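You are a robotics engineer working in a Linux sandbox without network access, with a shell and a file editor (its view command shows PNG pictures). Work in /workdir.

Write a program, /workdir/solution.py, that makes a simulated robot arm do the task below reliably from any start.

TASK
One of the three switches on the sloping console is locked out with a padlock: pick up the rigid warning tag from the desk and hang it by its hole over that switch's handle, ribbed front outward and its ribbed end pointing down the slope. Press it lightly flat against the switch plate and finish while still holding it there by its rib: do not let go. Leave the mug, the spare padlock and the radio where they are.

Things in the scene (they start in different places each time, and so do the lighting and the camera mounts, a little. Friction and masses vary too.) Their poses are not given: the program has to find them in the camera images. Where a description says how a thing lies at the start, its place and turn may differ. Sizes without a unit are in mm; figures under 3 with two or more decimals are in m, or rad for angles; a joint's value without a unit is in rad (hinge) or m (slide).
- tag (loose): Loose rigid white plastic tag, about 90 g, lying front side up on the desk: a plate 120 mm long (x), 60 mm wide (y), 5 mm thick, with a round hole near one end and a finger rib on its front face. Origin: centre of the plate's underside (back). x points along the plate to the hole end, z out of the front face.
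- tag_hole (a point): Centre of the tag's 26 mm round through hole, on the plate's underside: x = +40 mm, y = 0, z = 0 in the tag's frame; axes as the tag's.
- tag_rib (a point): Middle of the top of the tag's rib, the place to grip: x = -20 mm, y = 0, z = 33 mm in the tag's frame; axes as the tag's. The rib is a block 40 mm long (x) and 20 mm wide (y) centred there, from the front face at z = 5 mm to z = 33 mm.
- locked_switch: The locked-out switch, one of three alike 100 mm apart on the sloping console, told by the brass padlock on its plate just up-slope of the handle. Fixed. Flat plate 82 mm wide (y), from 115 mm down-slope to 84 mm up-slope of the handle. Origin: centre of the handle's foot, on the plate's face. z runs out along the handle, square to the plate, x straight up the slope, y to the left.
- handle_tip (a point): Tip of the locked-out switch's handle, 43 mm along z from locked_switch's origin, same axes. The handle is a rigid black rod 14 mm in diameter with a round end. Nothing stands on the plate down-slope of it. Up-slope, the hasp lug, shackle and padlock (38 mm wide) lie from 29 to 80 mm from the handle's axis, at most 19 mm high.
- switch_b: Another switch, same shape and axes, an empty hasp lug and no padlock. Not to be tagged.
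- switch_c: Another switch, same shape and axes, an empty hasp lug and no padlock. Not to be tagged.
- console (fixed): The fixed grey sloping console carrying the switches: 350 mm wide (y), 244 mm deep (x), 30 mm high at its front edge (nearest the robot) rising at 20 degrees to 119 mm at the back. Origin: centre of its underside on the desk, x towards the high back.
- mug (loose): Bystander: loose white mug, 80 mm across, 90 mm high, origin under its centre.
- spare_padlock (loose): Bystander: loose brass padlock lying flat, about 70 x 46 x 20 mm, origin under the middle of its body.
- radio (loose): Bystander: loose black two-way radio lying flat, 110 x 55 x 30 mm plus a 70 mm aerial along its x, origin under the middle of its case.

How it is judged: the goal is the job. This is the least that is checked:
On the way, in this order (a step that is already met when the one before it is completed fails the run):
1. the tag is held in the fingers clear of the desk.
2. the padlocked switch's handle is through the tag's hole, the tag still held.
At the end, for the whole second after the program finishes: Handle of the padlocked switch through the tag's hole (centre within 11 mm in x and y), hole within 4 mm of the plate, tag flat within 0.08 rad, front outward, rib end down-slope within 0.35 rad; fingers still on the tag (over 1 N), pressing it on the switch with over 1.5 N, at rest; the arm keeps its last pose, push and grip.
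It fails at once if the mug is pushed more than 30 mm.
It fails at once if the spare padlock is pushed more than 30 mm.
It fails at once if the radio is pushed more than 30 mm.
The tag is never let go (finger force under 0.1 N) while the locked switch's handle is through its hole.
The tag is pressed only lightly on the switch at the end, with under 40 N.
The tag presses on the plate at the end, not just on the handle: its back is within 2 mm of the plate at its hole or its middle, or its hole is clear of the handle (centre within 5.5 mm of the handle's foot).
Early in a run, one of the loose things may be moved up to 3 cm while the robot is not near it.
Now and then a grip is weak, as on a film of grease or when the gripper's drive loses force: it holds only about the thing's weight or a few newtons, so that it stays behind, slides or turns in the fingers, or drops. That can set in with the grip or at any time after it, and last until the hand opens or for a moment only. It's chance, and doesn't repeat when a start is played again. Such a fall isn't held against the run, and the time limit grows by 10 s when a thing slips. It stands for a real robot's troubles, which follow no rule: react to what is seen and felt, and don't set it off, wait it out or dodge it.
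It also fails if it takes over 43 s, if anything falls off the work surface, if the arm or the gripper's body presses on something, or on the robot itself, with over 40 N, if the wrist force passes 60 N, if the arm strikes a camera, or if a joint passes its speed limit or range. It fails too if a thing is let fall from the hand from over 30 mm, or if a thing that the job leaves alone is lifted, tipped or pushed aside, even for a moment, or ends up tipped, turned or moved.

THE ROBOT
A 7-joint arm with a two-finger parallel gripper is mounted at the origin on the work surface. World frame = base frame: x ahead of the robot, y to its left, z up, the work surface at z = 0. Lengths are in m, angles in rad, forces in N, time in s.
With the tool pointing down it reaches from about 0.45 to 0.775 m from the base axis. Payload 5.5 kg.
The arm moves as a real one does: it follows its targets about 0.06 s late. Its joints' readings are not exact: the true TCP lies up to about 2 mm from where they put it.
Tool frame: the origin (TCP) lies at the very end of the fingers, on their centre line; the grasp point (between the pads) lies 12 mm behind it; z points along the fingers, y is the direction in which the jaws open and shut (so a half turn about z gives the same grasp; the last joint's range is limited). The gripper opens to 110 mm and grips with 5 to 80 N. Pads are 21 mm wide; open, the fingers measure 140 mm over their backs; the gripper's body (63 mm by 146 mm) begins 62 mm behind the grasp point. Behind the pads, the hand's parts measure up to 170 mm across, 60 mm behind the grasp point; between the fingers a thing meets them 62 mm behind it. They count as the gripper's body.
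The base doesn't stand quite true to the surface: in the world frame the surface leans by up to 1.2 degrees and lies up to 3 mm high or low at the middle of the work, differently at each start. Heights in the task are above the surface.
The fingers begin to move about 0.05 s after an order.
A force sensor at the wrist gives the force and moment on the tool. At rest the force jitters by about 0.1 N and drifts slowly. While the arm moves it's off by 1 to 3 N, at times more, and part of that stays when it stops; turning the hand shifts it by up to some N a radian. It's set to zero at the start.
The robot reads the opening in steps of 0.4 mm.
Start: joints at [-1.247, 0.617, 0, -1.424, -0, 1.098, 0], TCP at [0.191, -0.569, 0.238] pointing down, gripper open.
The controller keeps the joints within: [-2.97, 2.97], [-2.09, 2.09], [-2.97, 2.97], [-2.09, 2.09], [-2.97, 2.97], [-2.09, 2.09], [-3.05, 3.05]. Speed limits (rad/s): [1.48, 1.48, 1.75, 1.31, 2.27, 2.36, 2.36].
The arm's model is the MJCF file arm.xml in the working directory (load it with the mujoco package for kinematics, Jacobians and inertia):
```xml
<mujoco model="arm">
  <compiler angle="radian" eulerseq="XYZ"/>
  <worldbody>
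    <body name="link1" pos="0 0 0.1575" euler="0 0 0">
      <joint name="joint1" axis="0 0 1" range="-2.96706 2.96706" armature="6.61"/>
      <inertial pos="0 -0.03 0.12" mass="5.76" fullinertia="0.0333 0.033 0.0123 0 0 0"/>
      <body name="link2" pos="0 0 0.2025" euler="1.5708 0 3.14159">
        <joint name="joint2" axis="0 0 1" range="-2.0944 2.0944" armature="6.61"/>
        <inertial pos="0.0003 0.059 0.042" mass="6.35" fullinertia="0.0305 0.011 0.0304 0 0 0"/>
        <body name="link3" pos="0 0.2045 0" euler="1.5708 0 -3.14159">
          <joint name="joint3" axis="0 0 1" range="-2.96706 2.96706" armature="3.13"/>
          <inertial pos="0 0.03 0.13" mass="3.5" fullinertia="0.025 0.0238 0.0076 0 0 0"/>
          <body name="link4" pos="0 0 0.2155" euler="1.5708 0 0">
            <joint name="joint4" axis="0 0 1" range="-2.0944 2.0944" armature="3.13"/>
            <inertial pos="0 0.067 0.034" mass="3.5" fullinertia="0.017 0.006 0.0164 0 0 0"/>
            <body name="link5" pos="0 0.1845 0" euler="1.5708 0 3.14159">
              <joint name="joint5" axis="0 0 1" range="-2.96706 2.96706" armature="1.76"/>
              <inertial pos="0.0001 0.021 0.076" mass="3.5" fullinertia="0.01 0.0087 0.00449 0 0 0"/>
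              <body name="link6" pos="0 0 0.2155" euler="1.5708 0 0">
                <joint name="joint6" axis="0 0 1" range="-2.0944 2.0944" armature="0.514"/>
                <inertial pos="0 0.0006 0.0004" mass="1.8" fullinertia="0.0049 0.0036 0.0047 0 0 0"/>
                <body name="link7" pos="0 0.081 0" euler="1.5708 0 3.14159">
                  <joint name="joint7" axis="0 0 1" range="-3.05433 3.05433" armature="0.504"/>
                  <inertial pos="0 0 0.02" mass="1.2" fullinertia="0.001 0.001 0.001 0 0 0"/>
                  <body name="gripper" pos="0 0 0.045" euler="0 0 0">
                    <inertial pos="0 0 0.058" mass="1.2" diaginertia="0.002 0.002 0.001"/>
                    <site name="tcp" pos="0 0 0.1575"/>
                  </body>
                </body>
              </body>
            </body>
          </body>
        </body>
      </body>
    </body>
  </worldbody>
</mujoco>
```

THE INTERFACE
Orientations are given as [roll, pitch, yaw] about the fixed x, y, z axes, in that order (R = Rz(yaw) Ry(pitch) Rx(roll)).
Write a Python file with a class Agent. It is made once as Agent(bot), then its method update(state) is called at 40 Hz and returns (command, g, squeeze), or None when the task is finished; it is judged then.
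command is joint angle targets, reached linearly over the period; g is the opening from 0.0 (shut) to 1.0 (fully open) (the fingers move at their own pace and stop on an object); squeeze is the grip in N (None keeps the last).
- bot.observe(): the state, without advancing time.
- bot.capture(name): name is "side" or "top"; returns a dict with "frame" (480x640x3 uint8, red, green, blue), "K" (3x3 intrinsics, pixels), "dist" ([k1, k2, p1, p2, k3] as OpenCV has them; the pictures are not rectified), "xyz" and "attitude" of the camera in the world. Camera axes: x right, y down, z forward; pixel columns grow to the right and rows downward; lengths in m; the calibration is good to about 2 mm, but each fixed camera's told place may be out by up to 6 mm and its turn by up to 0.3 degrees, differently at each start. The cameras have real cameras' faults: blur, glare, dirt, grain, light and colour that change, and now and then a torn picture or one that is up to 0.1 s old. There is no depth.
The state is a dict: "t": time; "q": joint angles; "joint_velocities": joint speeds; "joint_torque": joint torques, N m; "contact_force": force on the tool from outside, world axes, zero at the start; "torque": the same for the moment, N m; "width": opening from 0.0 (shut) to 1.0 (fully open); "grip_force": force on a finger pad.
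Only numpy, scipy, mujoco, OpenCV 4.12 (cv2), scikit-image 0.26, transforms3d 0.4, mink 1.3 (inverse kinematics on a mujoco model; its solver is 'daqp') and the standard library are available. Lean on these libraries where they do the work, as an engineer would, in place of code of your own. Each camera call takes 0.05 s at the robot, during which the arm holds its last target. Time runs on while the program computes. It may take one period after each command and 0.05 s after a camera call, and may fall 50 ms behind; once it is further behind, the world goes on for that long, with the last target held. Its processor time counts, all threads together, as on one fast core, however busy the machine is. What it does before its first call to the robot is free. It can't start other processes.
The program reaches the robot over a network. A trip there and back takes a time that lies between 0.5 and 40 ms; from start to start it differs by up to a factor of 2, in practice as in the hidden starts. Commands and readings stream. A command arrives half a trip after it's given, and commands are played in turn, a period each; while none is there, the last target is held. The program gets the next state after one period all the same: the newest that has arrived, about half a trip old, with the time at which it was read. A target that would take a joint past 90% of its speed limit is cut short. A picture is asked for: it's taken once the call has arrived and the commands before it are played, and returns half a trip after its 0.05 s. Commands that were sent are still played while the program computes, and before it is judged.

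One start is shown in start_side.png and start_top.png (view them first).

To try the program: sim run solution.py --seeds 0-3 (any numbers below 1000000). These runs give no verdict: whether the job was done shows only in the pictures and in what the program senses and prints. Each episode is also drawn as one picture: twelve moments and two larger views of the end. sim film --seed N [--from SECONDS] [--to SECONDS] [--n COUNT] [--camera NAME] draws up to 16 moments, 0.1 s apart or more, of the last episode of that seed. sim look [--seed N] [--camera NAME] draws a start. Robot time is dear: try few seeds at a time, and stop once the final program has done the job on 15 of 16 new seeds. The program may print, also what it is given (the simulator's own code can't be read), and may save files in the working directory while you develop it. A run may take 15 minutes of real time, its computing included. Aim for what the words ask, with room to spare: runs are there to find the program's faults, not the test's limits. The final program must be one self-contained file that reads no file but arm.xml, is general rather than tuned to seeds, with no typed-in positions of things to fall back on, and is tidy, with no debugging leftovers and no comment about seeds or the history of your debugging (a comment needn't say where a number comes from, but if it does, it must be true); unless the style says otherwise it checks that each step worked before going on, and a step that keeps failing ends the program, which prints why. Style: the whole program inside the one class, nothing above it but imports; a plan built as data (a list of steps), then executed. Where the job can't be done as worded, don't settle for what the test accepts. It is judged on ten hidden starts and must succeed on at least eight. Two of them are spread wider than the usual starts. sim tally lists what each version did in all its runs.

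View /workdir/start_side.png

View /workdir/start_top.png

```bash
cd /workdir; ls -la; cat arm.xml | head -5; sim --help; sim run --help; sim look --help; nproc
```

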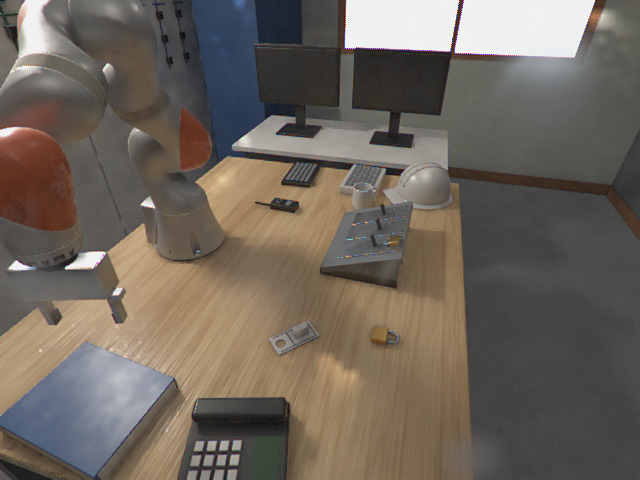

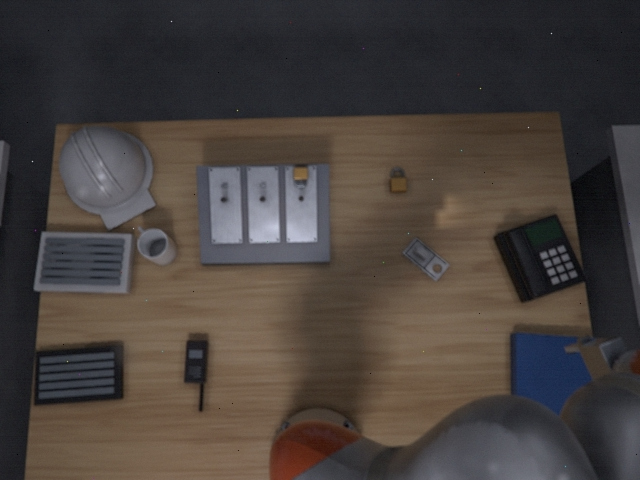

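```text
total 792
drwxr-xr-x  3 agent agent   4096 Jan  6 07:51 .
drwxr-xr-x 23 root  root    4096 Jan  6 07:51 ..
-rw-r--r--  1 agent agent   2241 Jan  1  1970 arm.xml
drwxr-xr-x  2 agent agent   4096 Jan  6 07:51 pics
-rw-r--r--  1 agent agent 428891 Jan  1  1970 start_side.png
-rw-r--r--  1 agent agent 364329 Jan  1  1970 start_top.png
<mujoco model="arm">
  <compiler angle="radian" eulerseq="XYZ"/>
  <worldbody>
    <body name="link1" pos="0 0 0.1575" euler="0 0 0">
      <joint name="joint1" axis="0 0 1" range="-2.96706 2.96706" armature="6.61"/>
usage: sim [-h] {run,look,film,tally} ...

positional arguments:
  {run,look,film,tally}

options:
  -h, --help            show this help message and exit
usage: sim run [-h] [--seeds SEEDS] [--film] program

positional arguments:
  program

options:
  -h, --help     show this help message and exit
  --seeds SEEDS
  --film
usage: sim look [-h] [--seed SEED] [--camera CAMERA]

options:
  -h, --help       show this help message and exit
  --seed SEED
  --camera CAMERA
4
```

```bash
cd /workdir; mkdir -p data; cat > grab.py <<'E'
import numpy as np, pickle, time, os
class Agent:
    def __init__(s,bot):
        s.bot=bot
    def update(s,st):
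        d={'st':st}
        for n in ('top','side'):
            d[n]=[s.bot.capture(n) for _ in range(3)]
            c=d[n][0]; print(n,c['K'].tolist() if hasattr(c['K'],'tolist') else c['K'],c['dist'],c['xyz'],c['attitude'],list(c))
        print(st, s.bot.observe()['t'])
        pickle.dump(d,open('data/g%d.pkl'%int(time.time()*1000),'wb'))
        return None
E
sim run grab.py --seeds 0-3; ls data pics; sim tally
```

```text
seed 0: ran (1.68 s)
  peaks (forces smoothed over 0.04 s; joint_speed as a share of its limit): {'wrist_N': 0.03, 'joint_speed': 0.0}
  printed:
    top [[471.7, 0.0, 305.7], [0.0, 471.7, 263.4], [0.0, 0.0, 1.0]] [-0.0166  0.      0.      0.      0.    ] [ 0.24733256 -0.01635973  1.24760095] [-2.91625148  0.01336387 -1.59456325] ['frame', 'K', 'dist', 'xyz', 'attitude']
    side [[366.18, 0.0, 321.49], [0.0, 366.23, 235.12], [0.0, 0.0, 1.0]] [-0.03299  0.0374   0.00034 -0.00014 -0.01302] [ 0.74928943 -0.90936043  0.75077403] [-2.1749026  -0.01059065  0.2650732 ] ['frame', 'K', 'dist', 'xyz', 'attitude']
    {'t': 0.0, 'q': array([-1.24700120e+00,  6.17299533e-01,  2.09359941e-06, -1.42439925e+00,
           -2.34816242e-08,  1.09829608e+00,  2.06324308e-06]), 'joint_velocities': array([-8.65289856e-04, -9.90420986e-05, -2.49521295e-04,  4.37045967e-04,
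            1.53459779e-04,  1.28147655e-03,  1.38102466e-04]), 'joint_torque': array([-1.73793128e-01, -5.96821650e+01, -5.56353380e-01,  2.48856259e+01,
           -6.42403098e-01, -4.17825650e-02,  5.15822509e-03]), 'contact_force': array([0., 0., 0.]), 'torque': array([-0.00199069, -0.00128765, -0.00299431]), 'grip_force': 0.0, 'width': 1.0015203619909503} 0.375
seed 1: ran (1.68 s)
  peaks (forces smoothed over 0.04 s; joint_speed as a share of its limit): {'wrist_N': 0.04, 'joint_speed': 0.0}
  printed:
    top [[471.7, 0.0, 305.7], [0.0, 471.7, 263.4], [0.0, 0.0, 1.0]] [-0.0166  0.      0.      0.      0.    ] [0.25040626 0.00949181 1.27027841] [-2.92485803  0.00813793 -1.60908395] ['frame', 'K', 'dist', 'xyz', 'attitude']
    side [[366.18, 0.0, 321.49], [0.0, 366.23, 235.12], [0.0, 0.0, 1.0]] [-0.03299  0.0374   0.00034 -0.00014 -0.01302] [ 0.76137144 -0.8857709   0.76939762] [-2.19624435  0.03973972  0.24419462] ['frame', 'K', 'dist', 'xyz', 'attitude']
    {'t': 0.0, 'q': array([-1.24699976e+00,  6.17300804e-01,  2.68639009e-07, -1.42440059e+00,
            4.04753280e-07,  1.09829977e+00, -7.33867959e-07]), 'joint_velocities': array([-5.71356856e-04, -7.50585067e-05,  7.90962150e-04,  5.55008252e-04,
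            4.09407623e-04,  3.44665764e-04,  4.47784418e-04]), 'joint_torque': array([ 9.83189950e-01, -5.98910361e+01,  6.01239644e-03,  2.47844455e+01,
           -5.78018129e-01, -1.74573734e-02,  5.04179866e-03]), 'contact_force': array([0., 0., 0.]), 'torque': array([ 0.00295481, -0.00676048,  0.00200016]), 'grip_force': 0.0, 'width': 1.0015203619909503} 0.375
seed 2: ran (1.72 s)
  peaks (forces smoothed over 0.04 s; joint_speed as a share of its limit): {'wrist_N': 0.03, 'joint_speed': 0.0}
  printed:
    top [[471.7, 0.0, 305.7], [0.0, 471.7, 263.4], [0.0, 0.0, 1.0]] [-0.0166  0.      0.      0.      0.    ] [0.23635409 0.00742483 1.26999496] [-2.9090138   0.01141014 -1.66449431] ['frame', 'K', 'dist', 'xyz', 'attitude']
    side [[366.18, 0.0, 321.49], [0.0, 366.23, 235.12], [0.0, 0.0, 1.0]] [-0.03299  0.0374   0.00034 -0.00014 -0.01302] [ 0.74210211 -0.89362336  0.78234603] [-2.21577838 -0.01901171  0.25962444] ['frame', 'K', 'dist', 'xyz', 'attitude']
    {'t': 0.0, 'q': array([-1.24699791e+00,  6.17300765e-01,  1.09373166e-06, -1.42439926e+00,
           -1.22952213e-06,  1.09830085e+00,  2.78483644e-07]), 'joint_velocities': array([ 3.95311146e-04,  4.26764453e-04,  5.85493579e-04, -5.28169264e-04,
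            5.54163830e-04,  1.23706635e-04,  5.63616921e-05]), 'joint_torque': array([-4.45776158e-01, -5.96313241e+01, -6.96796016e-01,  2.49045024e+01,
           -6.56032045e-01, -4.57222830e-02, -8.56047577e-04]), 'contact_force': array([0., 0., 0.]), 'torque': array([ 0.00074416,  0.00388233, -0.00211446]), 'grip_force': 0.0, 'width': 1.0015203619909503} 0.4167
seed 3: ran (1.68 s)
  peaks (forces smoothed over 0.04 s; joint_speed as a share of its limit): {'wrist_N': 0.02, 'joint_speed': 0.0}
  printed:
    top [[471.7, 0.0, 305.7], [0.0, 471.7, 263.4], [0.0, 0.0, 1.0]] [-0.0166  0.      0.      0.      0.    ] [2.28673723e-01 9.55214059e-04 1.26473074e+00] [-2.92177171 -0.00397104 -1.4822799 ] ['frame', 'K', 'dist', 'xyz', 'attitude']
    side [[366.18, 0.0, 321.49], [0.0, 366.23, 235.12], [0.0, 0.0, 1.0]] [-0.03299  0.0374   0.00034 -0.00014 -0.01302] [ 0.713542   -0.88145034  0.75591788] [-2.19530476 -0.02753802  0.26376755] ['frame', 'K', 'dist', 'xyz', 'attitude']
    {'t': 0.0, 'q': array([-1.24699932e+00,  6.17300652e-01, -1.87265514e-07, -1.42439946e+00,
            2.21811556e-06,  1.09829901e+00,  7.27455280e-07]), 'joint_velocities': array([ 2.13739215e-04,  4.44575043e-04, -1.27389795e-04, -2.61159041e-04,
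            3.36337564e-05, -2.06010466e-04,  1.18727930e-04]), 'joint_torque': array([-1.21668995e+00, -6.00616251e+01, -1.08360560e+00,  2.46905403e+01,
           -6.91078313e-01,  1.12893067e-03,  6.16289894e-03]), 'contact_force': array([0., 0., 0.]), 'torque': array([-0.00196656, -0.00273387, -0.00418056]), 'grip_force': 0.0, 'width': 1.0015203619909503} 0.375
4 run
data:
g1799222013915.pkl
g1799222014166.pkl
g1799222014821.pkl
g1799222015226.pkl

pics:
version 1, grab.py: 4 runs, on seeds 0-3; peak wrist force 0 N, highest fall 0 mm, largest shift of a thing to be left alone 0 mm
The program as it stands hasn't run.
```

```bash
cd /workdir; for s in 4 5 6 7 8 9 10 11; do sim look --seed $s --camera top; done; ls pics; cat > v.py <<'E'
import pickle,glob,cv2,numpy as np
fs=sorted(glob.glob('data/g*.pkl'))
rows=[]
for f in fs:
    d=pickle.load(open(f,'rb'))
    rows.append(np.hstack([d['top'][0]['frame'],d['side'][0]['frame']]))
cv2.imwrite('o.png',np.vstack(rows)[...,::-1])
E
python3 v.py
```

View /workdir/o.png

```text
picture: /workdir/pics/look_1.png
picture: /workdir/pics/look_2.png
picture: /workdir/pics/look_3.png
picture: /workdir/pics/look_4.png
picture: /workdir/pics/look_5.png
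picture: /workdir/pics/look_6.png
picture: /workdir/pics/look_7.png
picture: /workdir/pics/look_8.png
look_1.png
look_2.png
look_3.png
look_4.png
look_5.png
look_6.png
look_7.png
look_8.png
```

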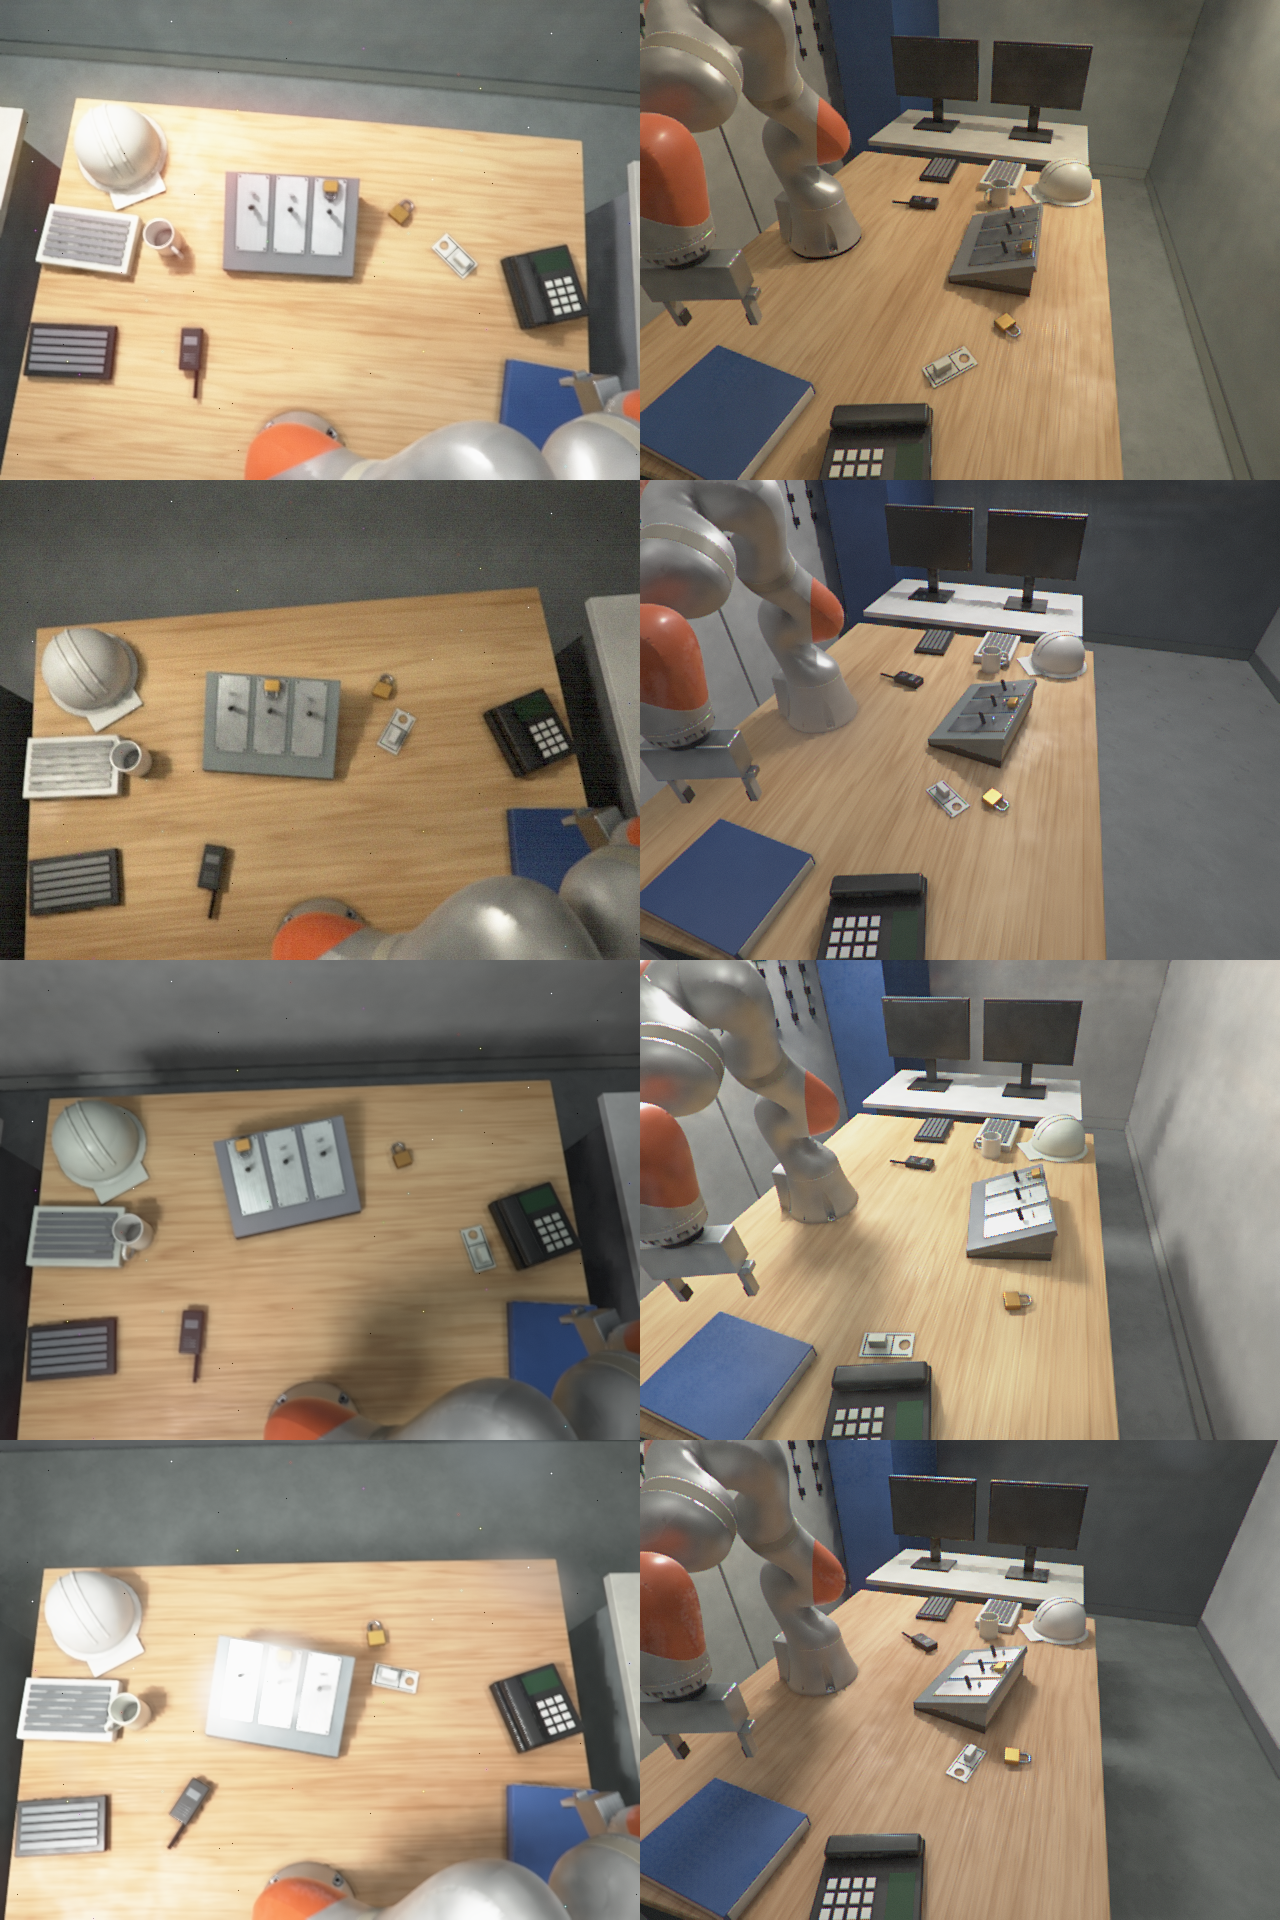

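```bash
cd /workdir; cat > v.py <<'E'
import pickle,glob,cv2,numpy as np
im=[cv2.imread('pics/look_%d.png'%i) for i in range(1,9)]
print(im[0].shape)
cv2.imwrite('o.png',np.vstack([np.hstack(im[i:i+2]) for i in range(0,8,2)]))
fs=sorted(glob.glob('data/g*.pkl'))
rows=[]
C=[((290,225),(455,255),(355,250),(310,367)),((270,245),(395,252),(345,240),(307,318)),((288,215),(477,290),(370,250),(247,385)),((280,255),(395,238),(335,245),(326,322))]
for f,c in zip(fs,C):
    d=pickle.load(open(f,'rb'))
    r=[]
    for n,(x,y),h in zip(('top','top','side','side'),c,(80,36,66,36)):
        a=np.mean([k['frame'] for k in d[n]],0).astype(np.uint8)
        r.append(cv2.resize(a[y-h:y+h,x-h:x+h],(480,480),interpolation=cv2.INTER_CUBIC))
    rows.append(np.hstack(r))
cv2.imwrite('o2.png',np.vstack(rows)[...,::-1])
E
python3 v.py
```

View /workdir/o.png

View /workdir/o2.png

```text
(480, 640, 3)
```

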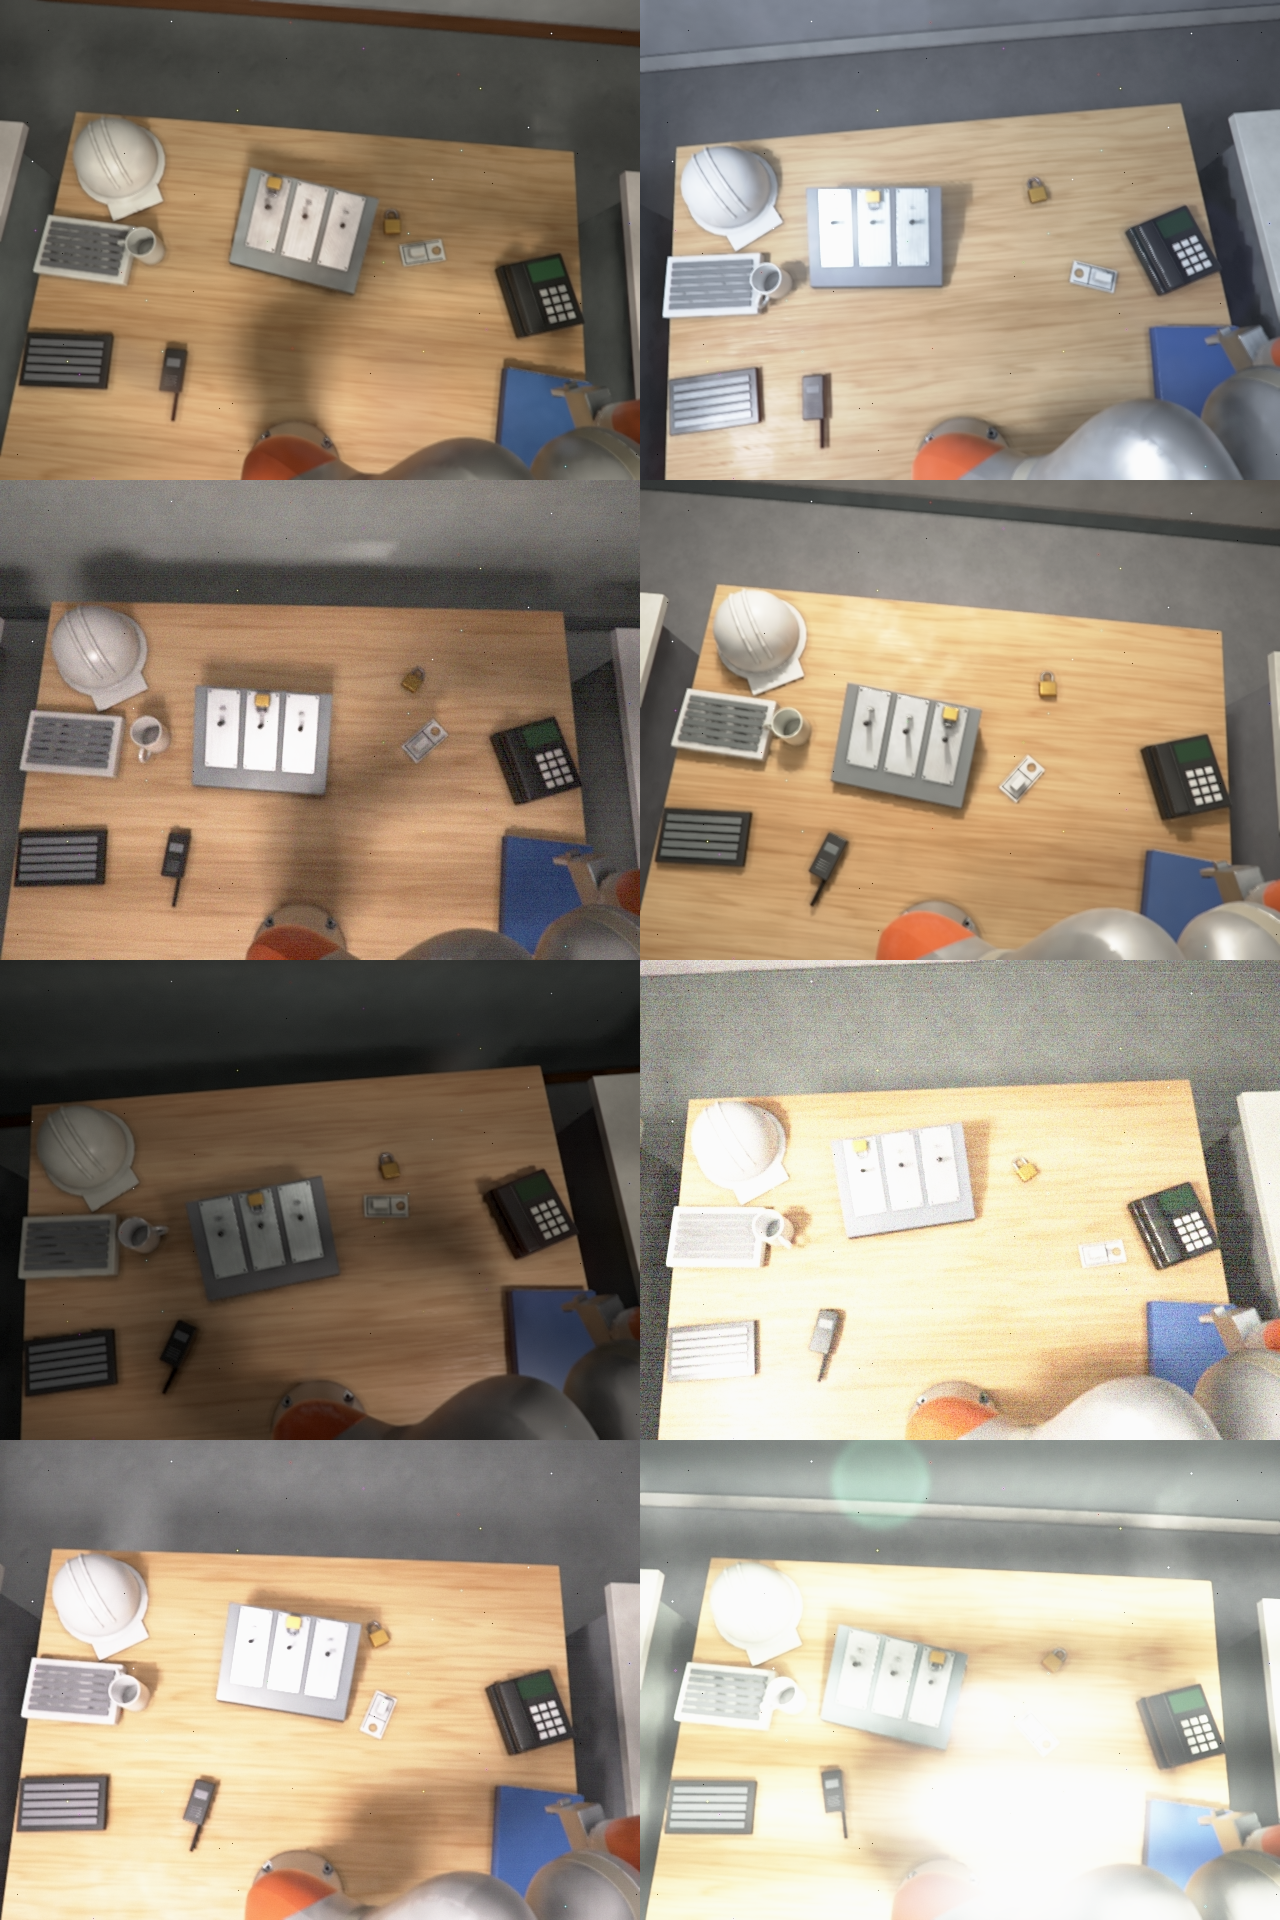

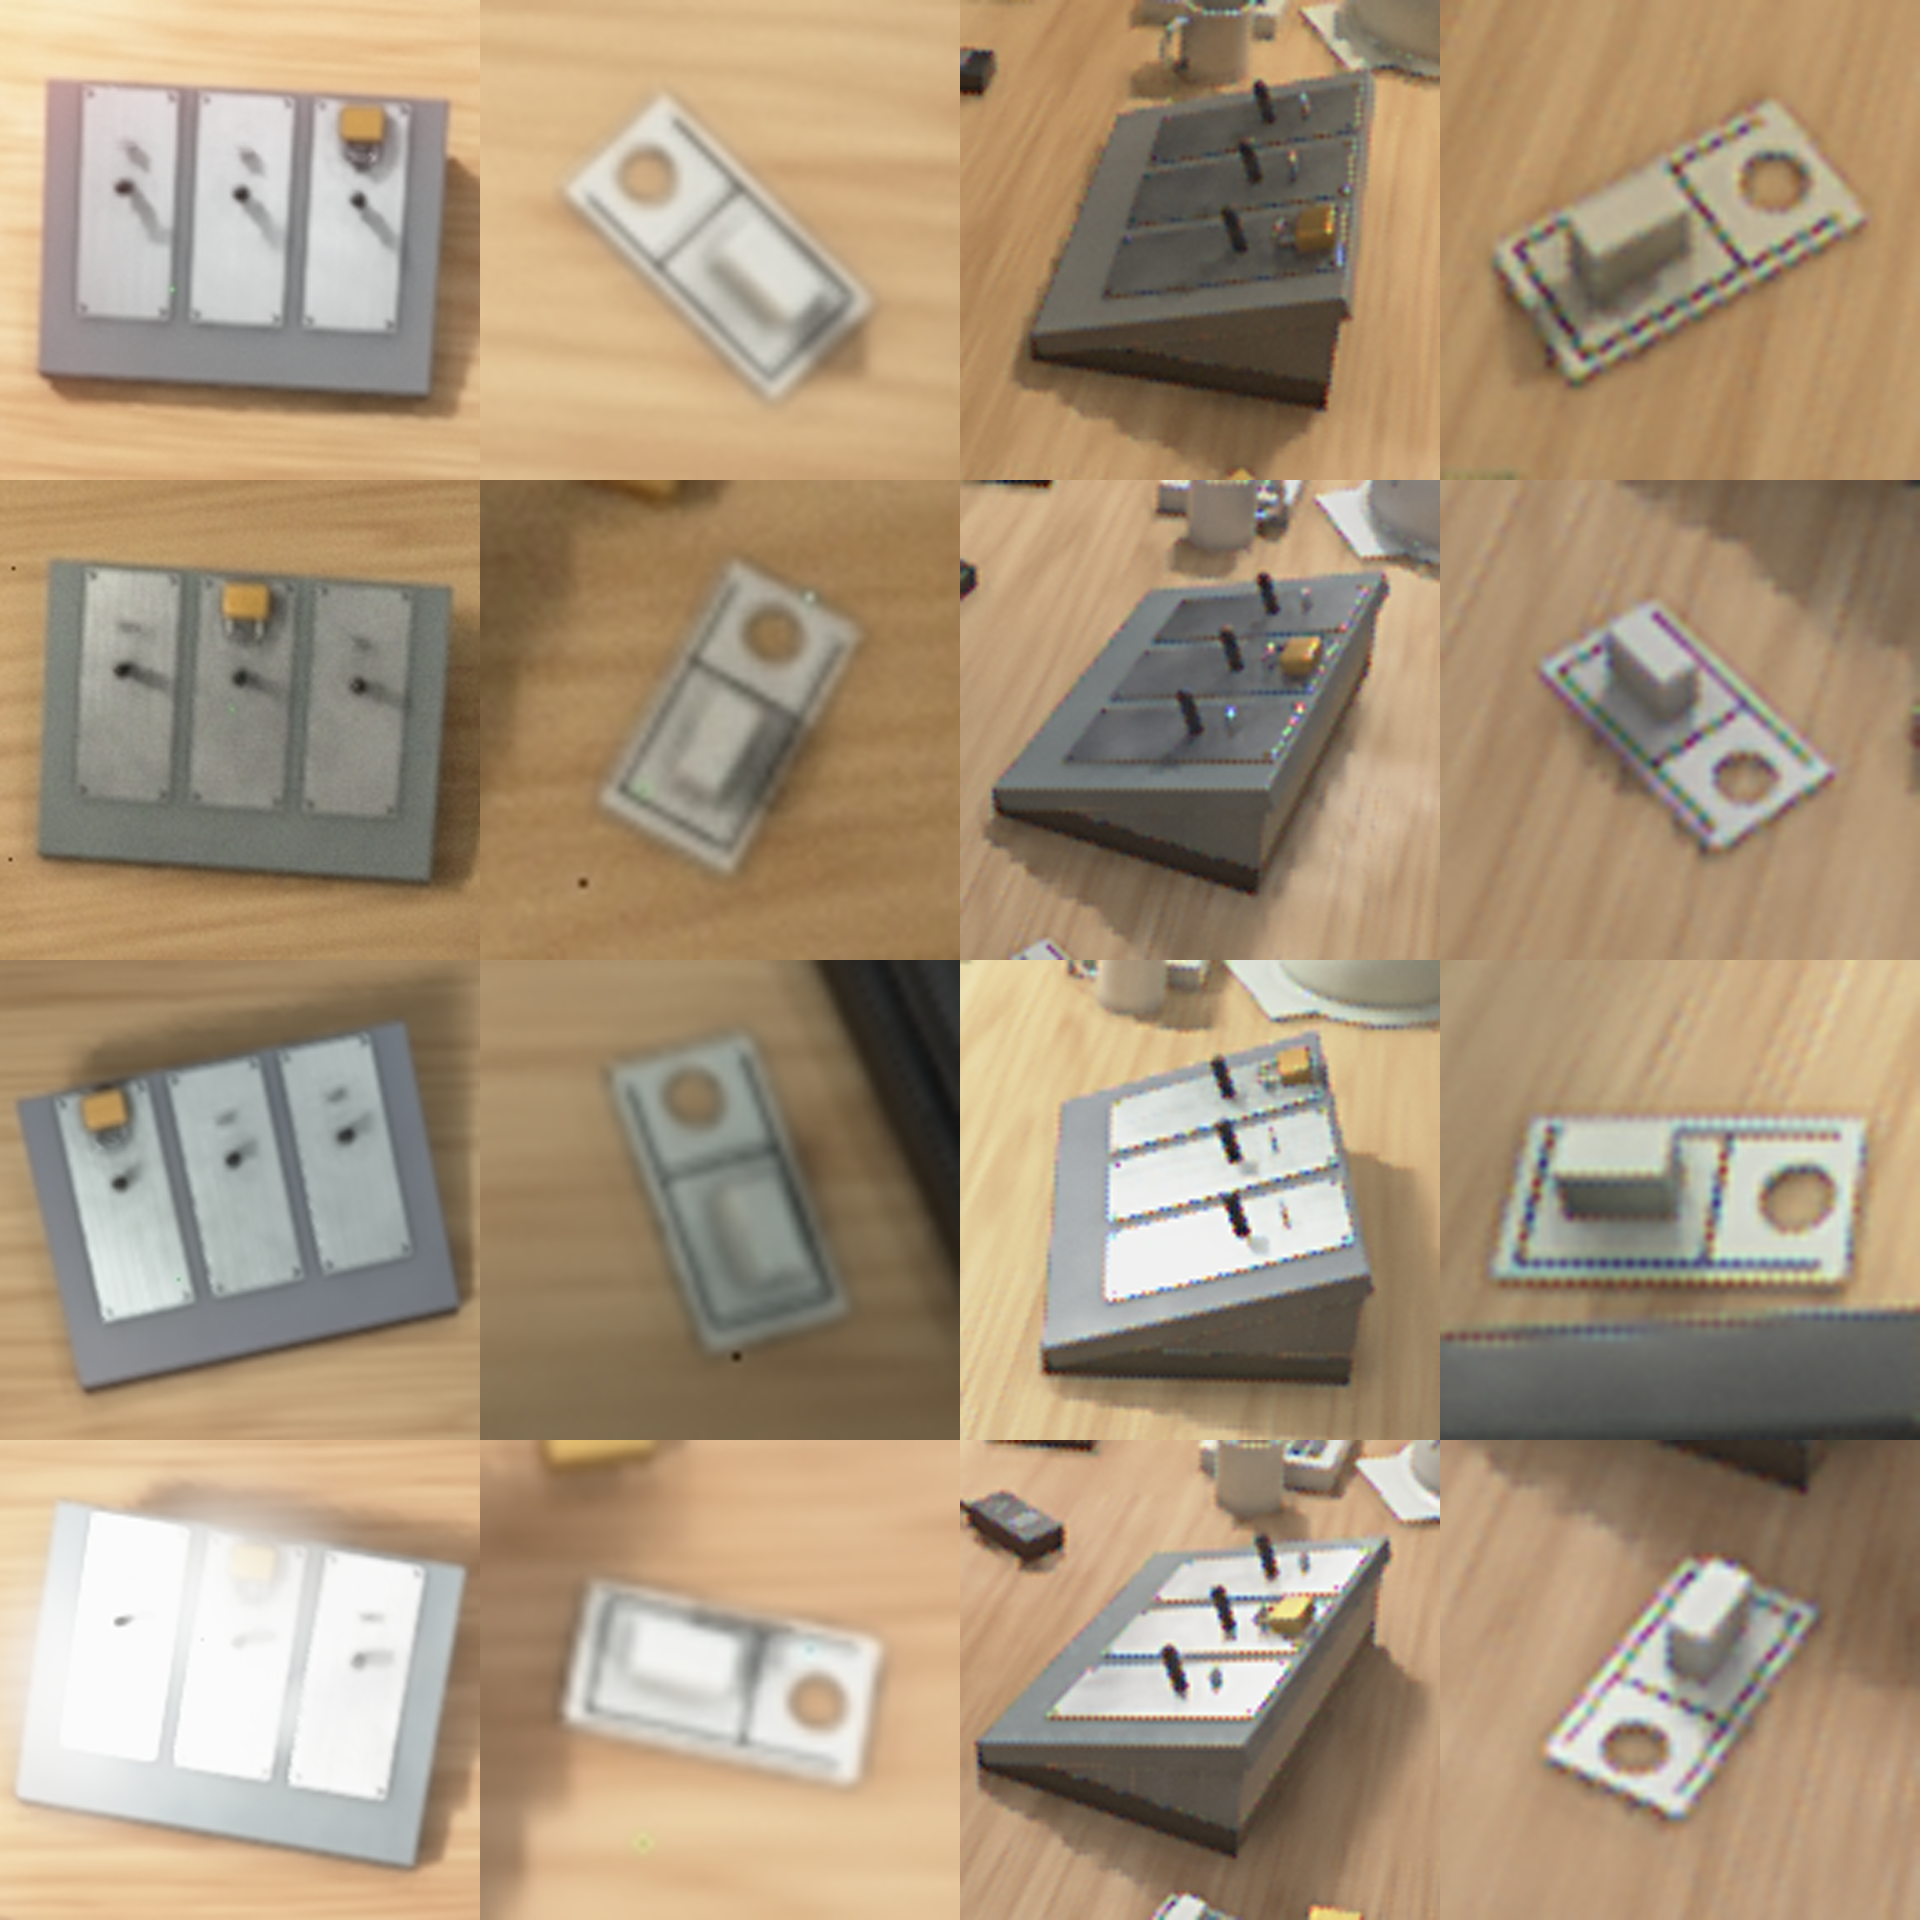

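```bash
cd /workdir; sed -i '/print/d' grab.py; sim run grab.py --seeds 4-19 | grep -c ran; cat > v.py <<'E'
import pickle,glob,cv2,numpy as np
fs=sorted(glob.glob('data/g*.pkl'))[4:]
im=[];im2=[]
for f in fs:
    d=pickle.load(open(f,'rb'))
    im.append(d['side'][0]['frame'][150:440,130:520]); im2.append(d['top'][0]['frame'][110:400,150:540])
    print([[round(float(k['frame'].mean()),1) for k in d[n]] for n in ('top','side')], d['top'][0]['xyz']-d['top'][1]['xyz'])
for n,i_ in (('o.png',im),('o2.png',im2)): cv2.imwrite(n,np.vstack([np.hstack(i_[i:i+4]) for i in range(0,16,4)])[...,::-1])
E
python3 v.py
```

View /workdir/o.png

View /workdir/o2.png

```text
16
[[131.6, 116.8, 117.6], [96.5, 97.1, 97.4]] [0. 0. 0.]
[[125.0, 125.9, 150.8], [102.9, 102.3, 102.7]] [0. 0. 0.]
[[141.5, 137.0, 141.5], [133.4, 132.7, 133.2]] [0. 0. 0.]
[[129.0, 147.8, 134.5], [147.7, 147.7, 147.7]] [0. 0. 0.]
[[194.2, 204.6, 194.0], [108.1, 108.3, 108.4]] [0. 0. 0.]
[[143.6, 152.1, 151.0], [104.8, 105.5, 104.1]] [0. 0. 0.]
[[59.1, 58.7, 67.6], [124.7, 124.7, 124.7]] [0. 0. 0.]
[[203.9, 204.0, 204.9], [142.4, 135.9, 143.6]] [0. 0. 0.]
[[160.0, 182.0, 160.2], [110.4, 114.4, 110.3]] [0. 0. 0.]
[[117.0, 116.9, 117.1], [102.6, 102.5, 102.6]] [0. 0. 0.]
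[[117.3, 125.5, 122.3], [145.0, 145.3, 144.8]] [0. 0. 0.]
[[143.8, 135.1, 143.8], [110.2, 109.6, 110.4]] [0. 0. 0.]
[[145.7, 144.4, 128.7], [123.9, 123.8, 123.9]] [0. 0. 0.]
[[144.3, 144.0, 144.1], [106.6, 106.3, 106.8]] [0. 0. 0.]
[[176.6, 201.6, 192.5], [157.8, 157.8, 157.8]] [0. 0. 0.]
[[86.9, 128.6, 103.1], [118.5, 118.5, 118.5]] [0. 0. 0.]
```

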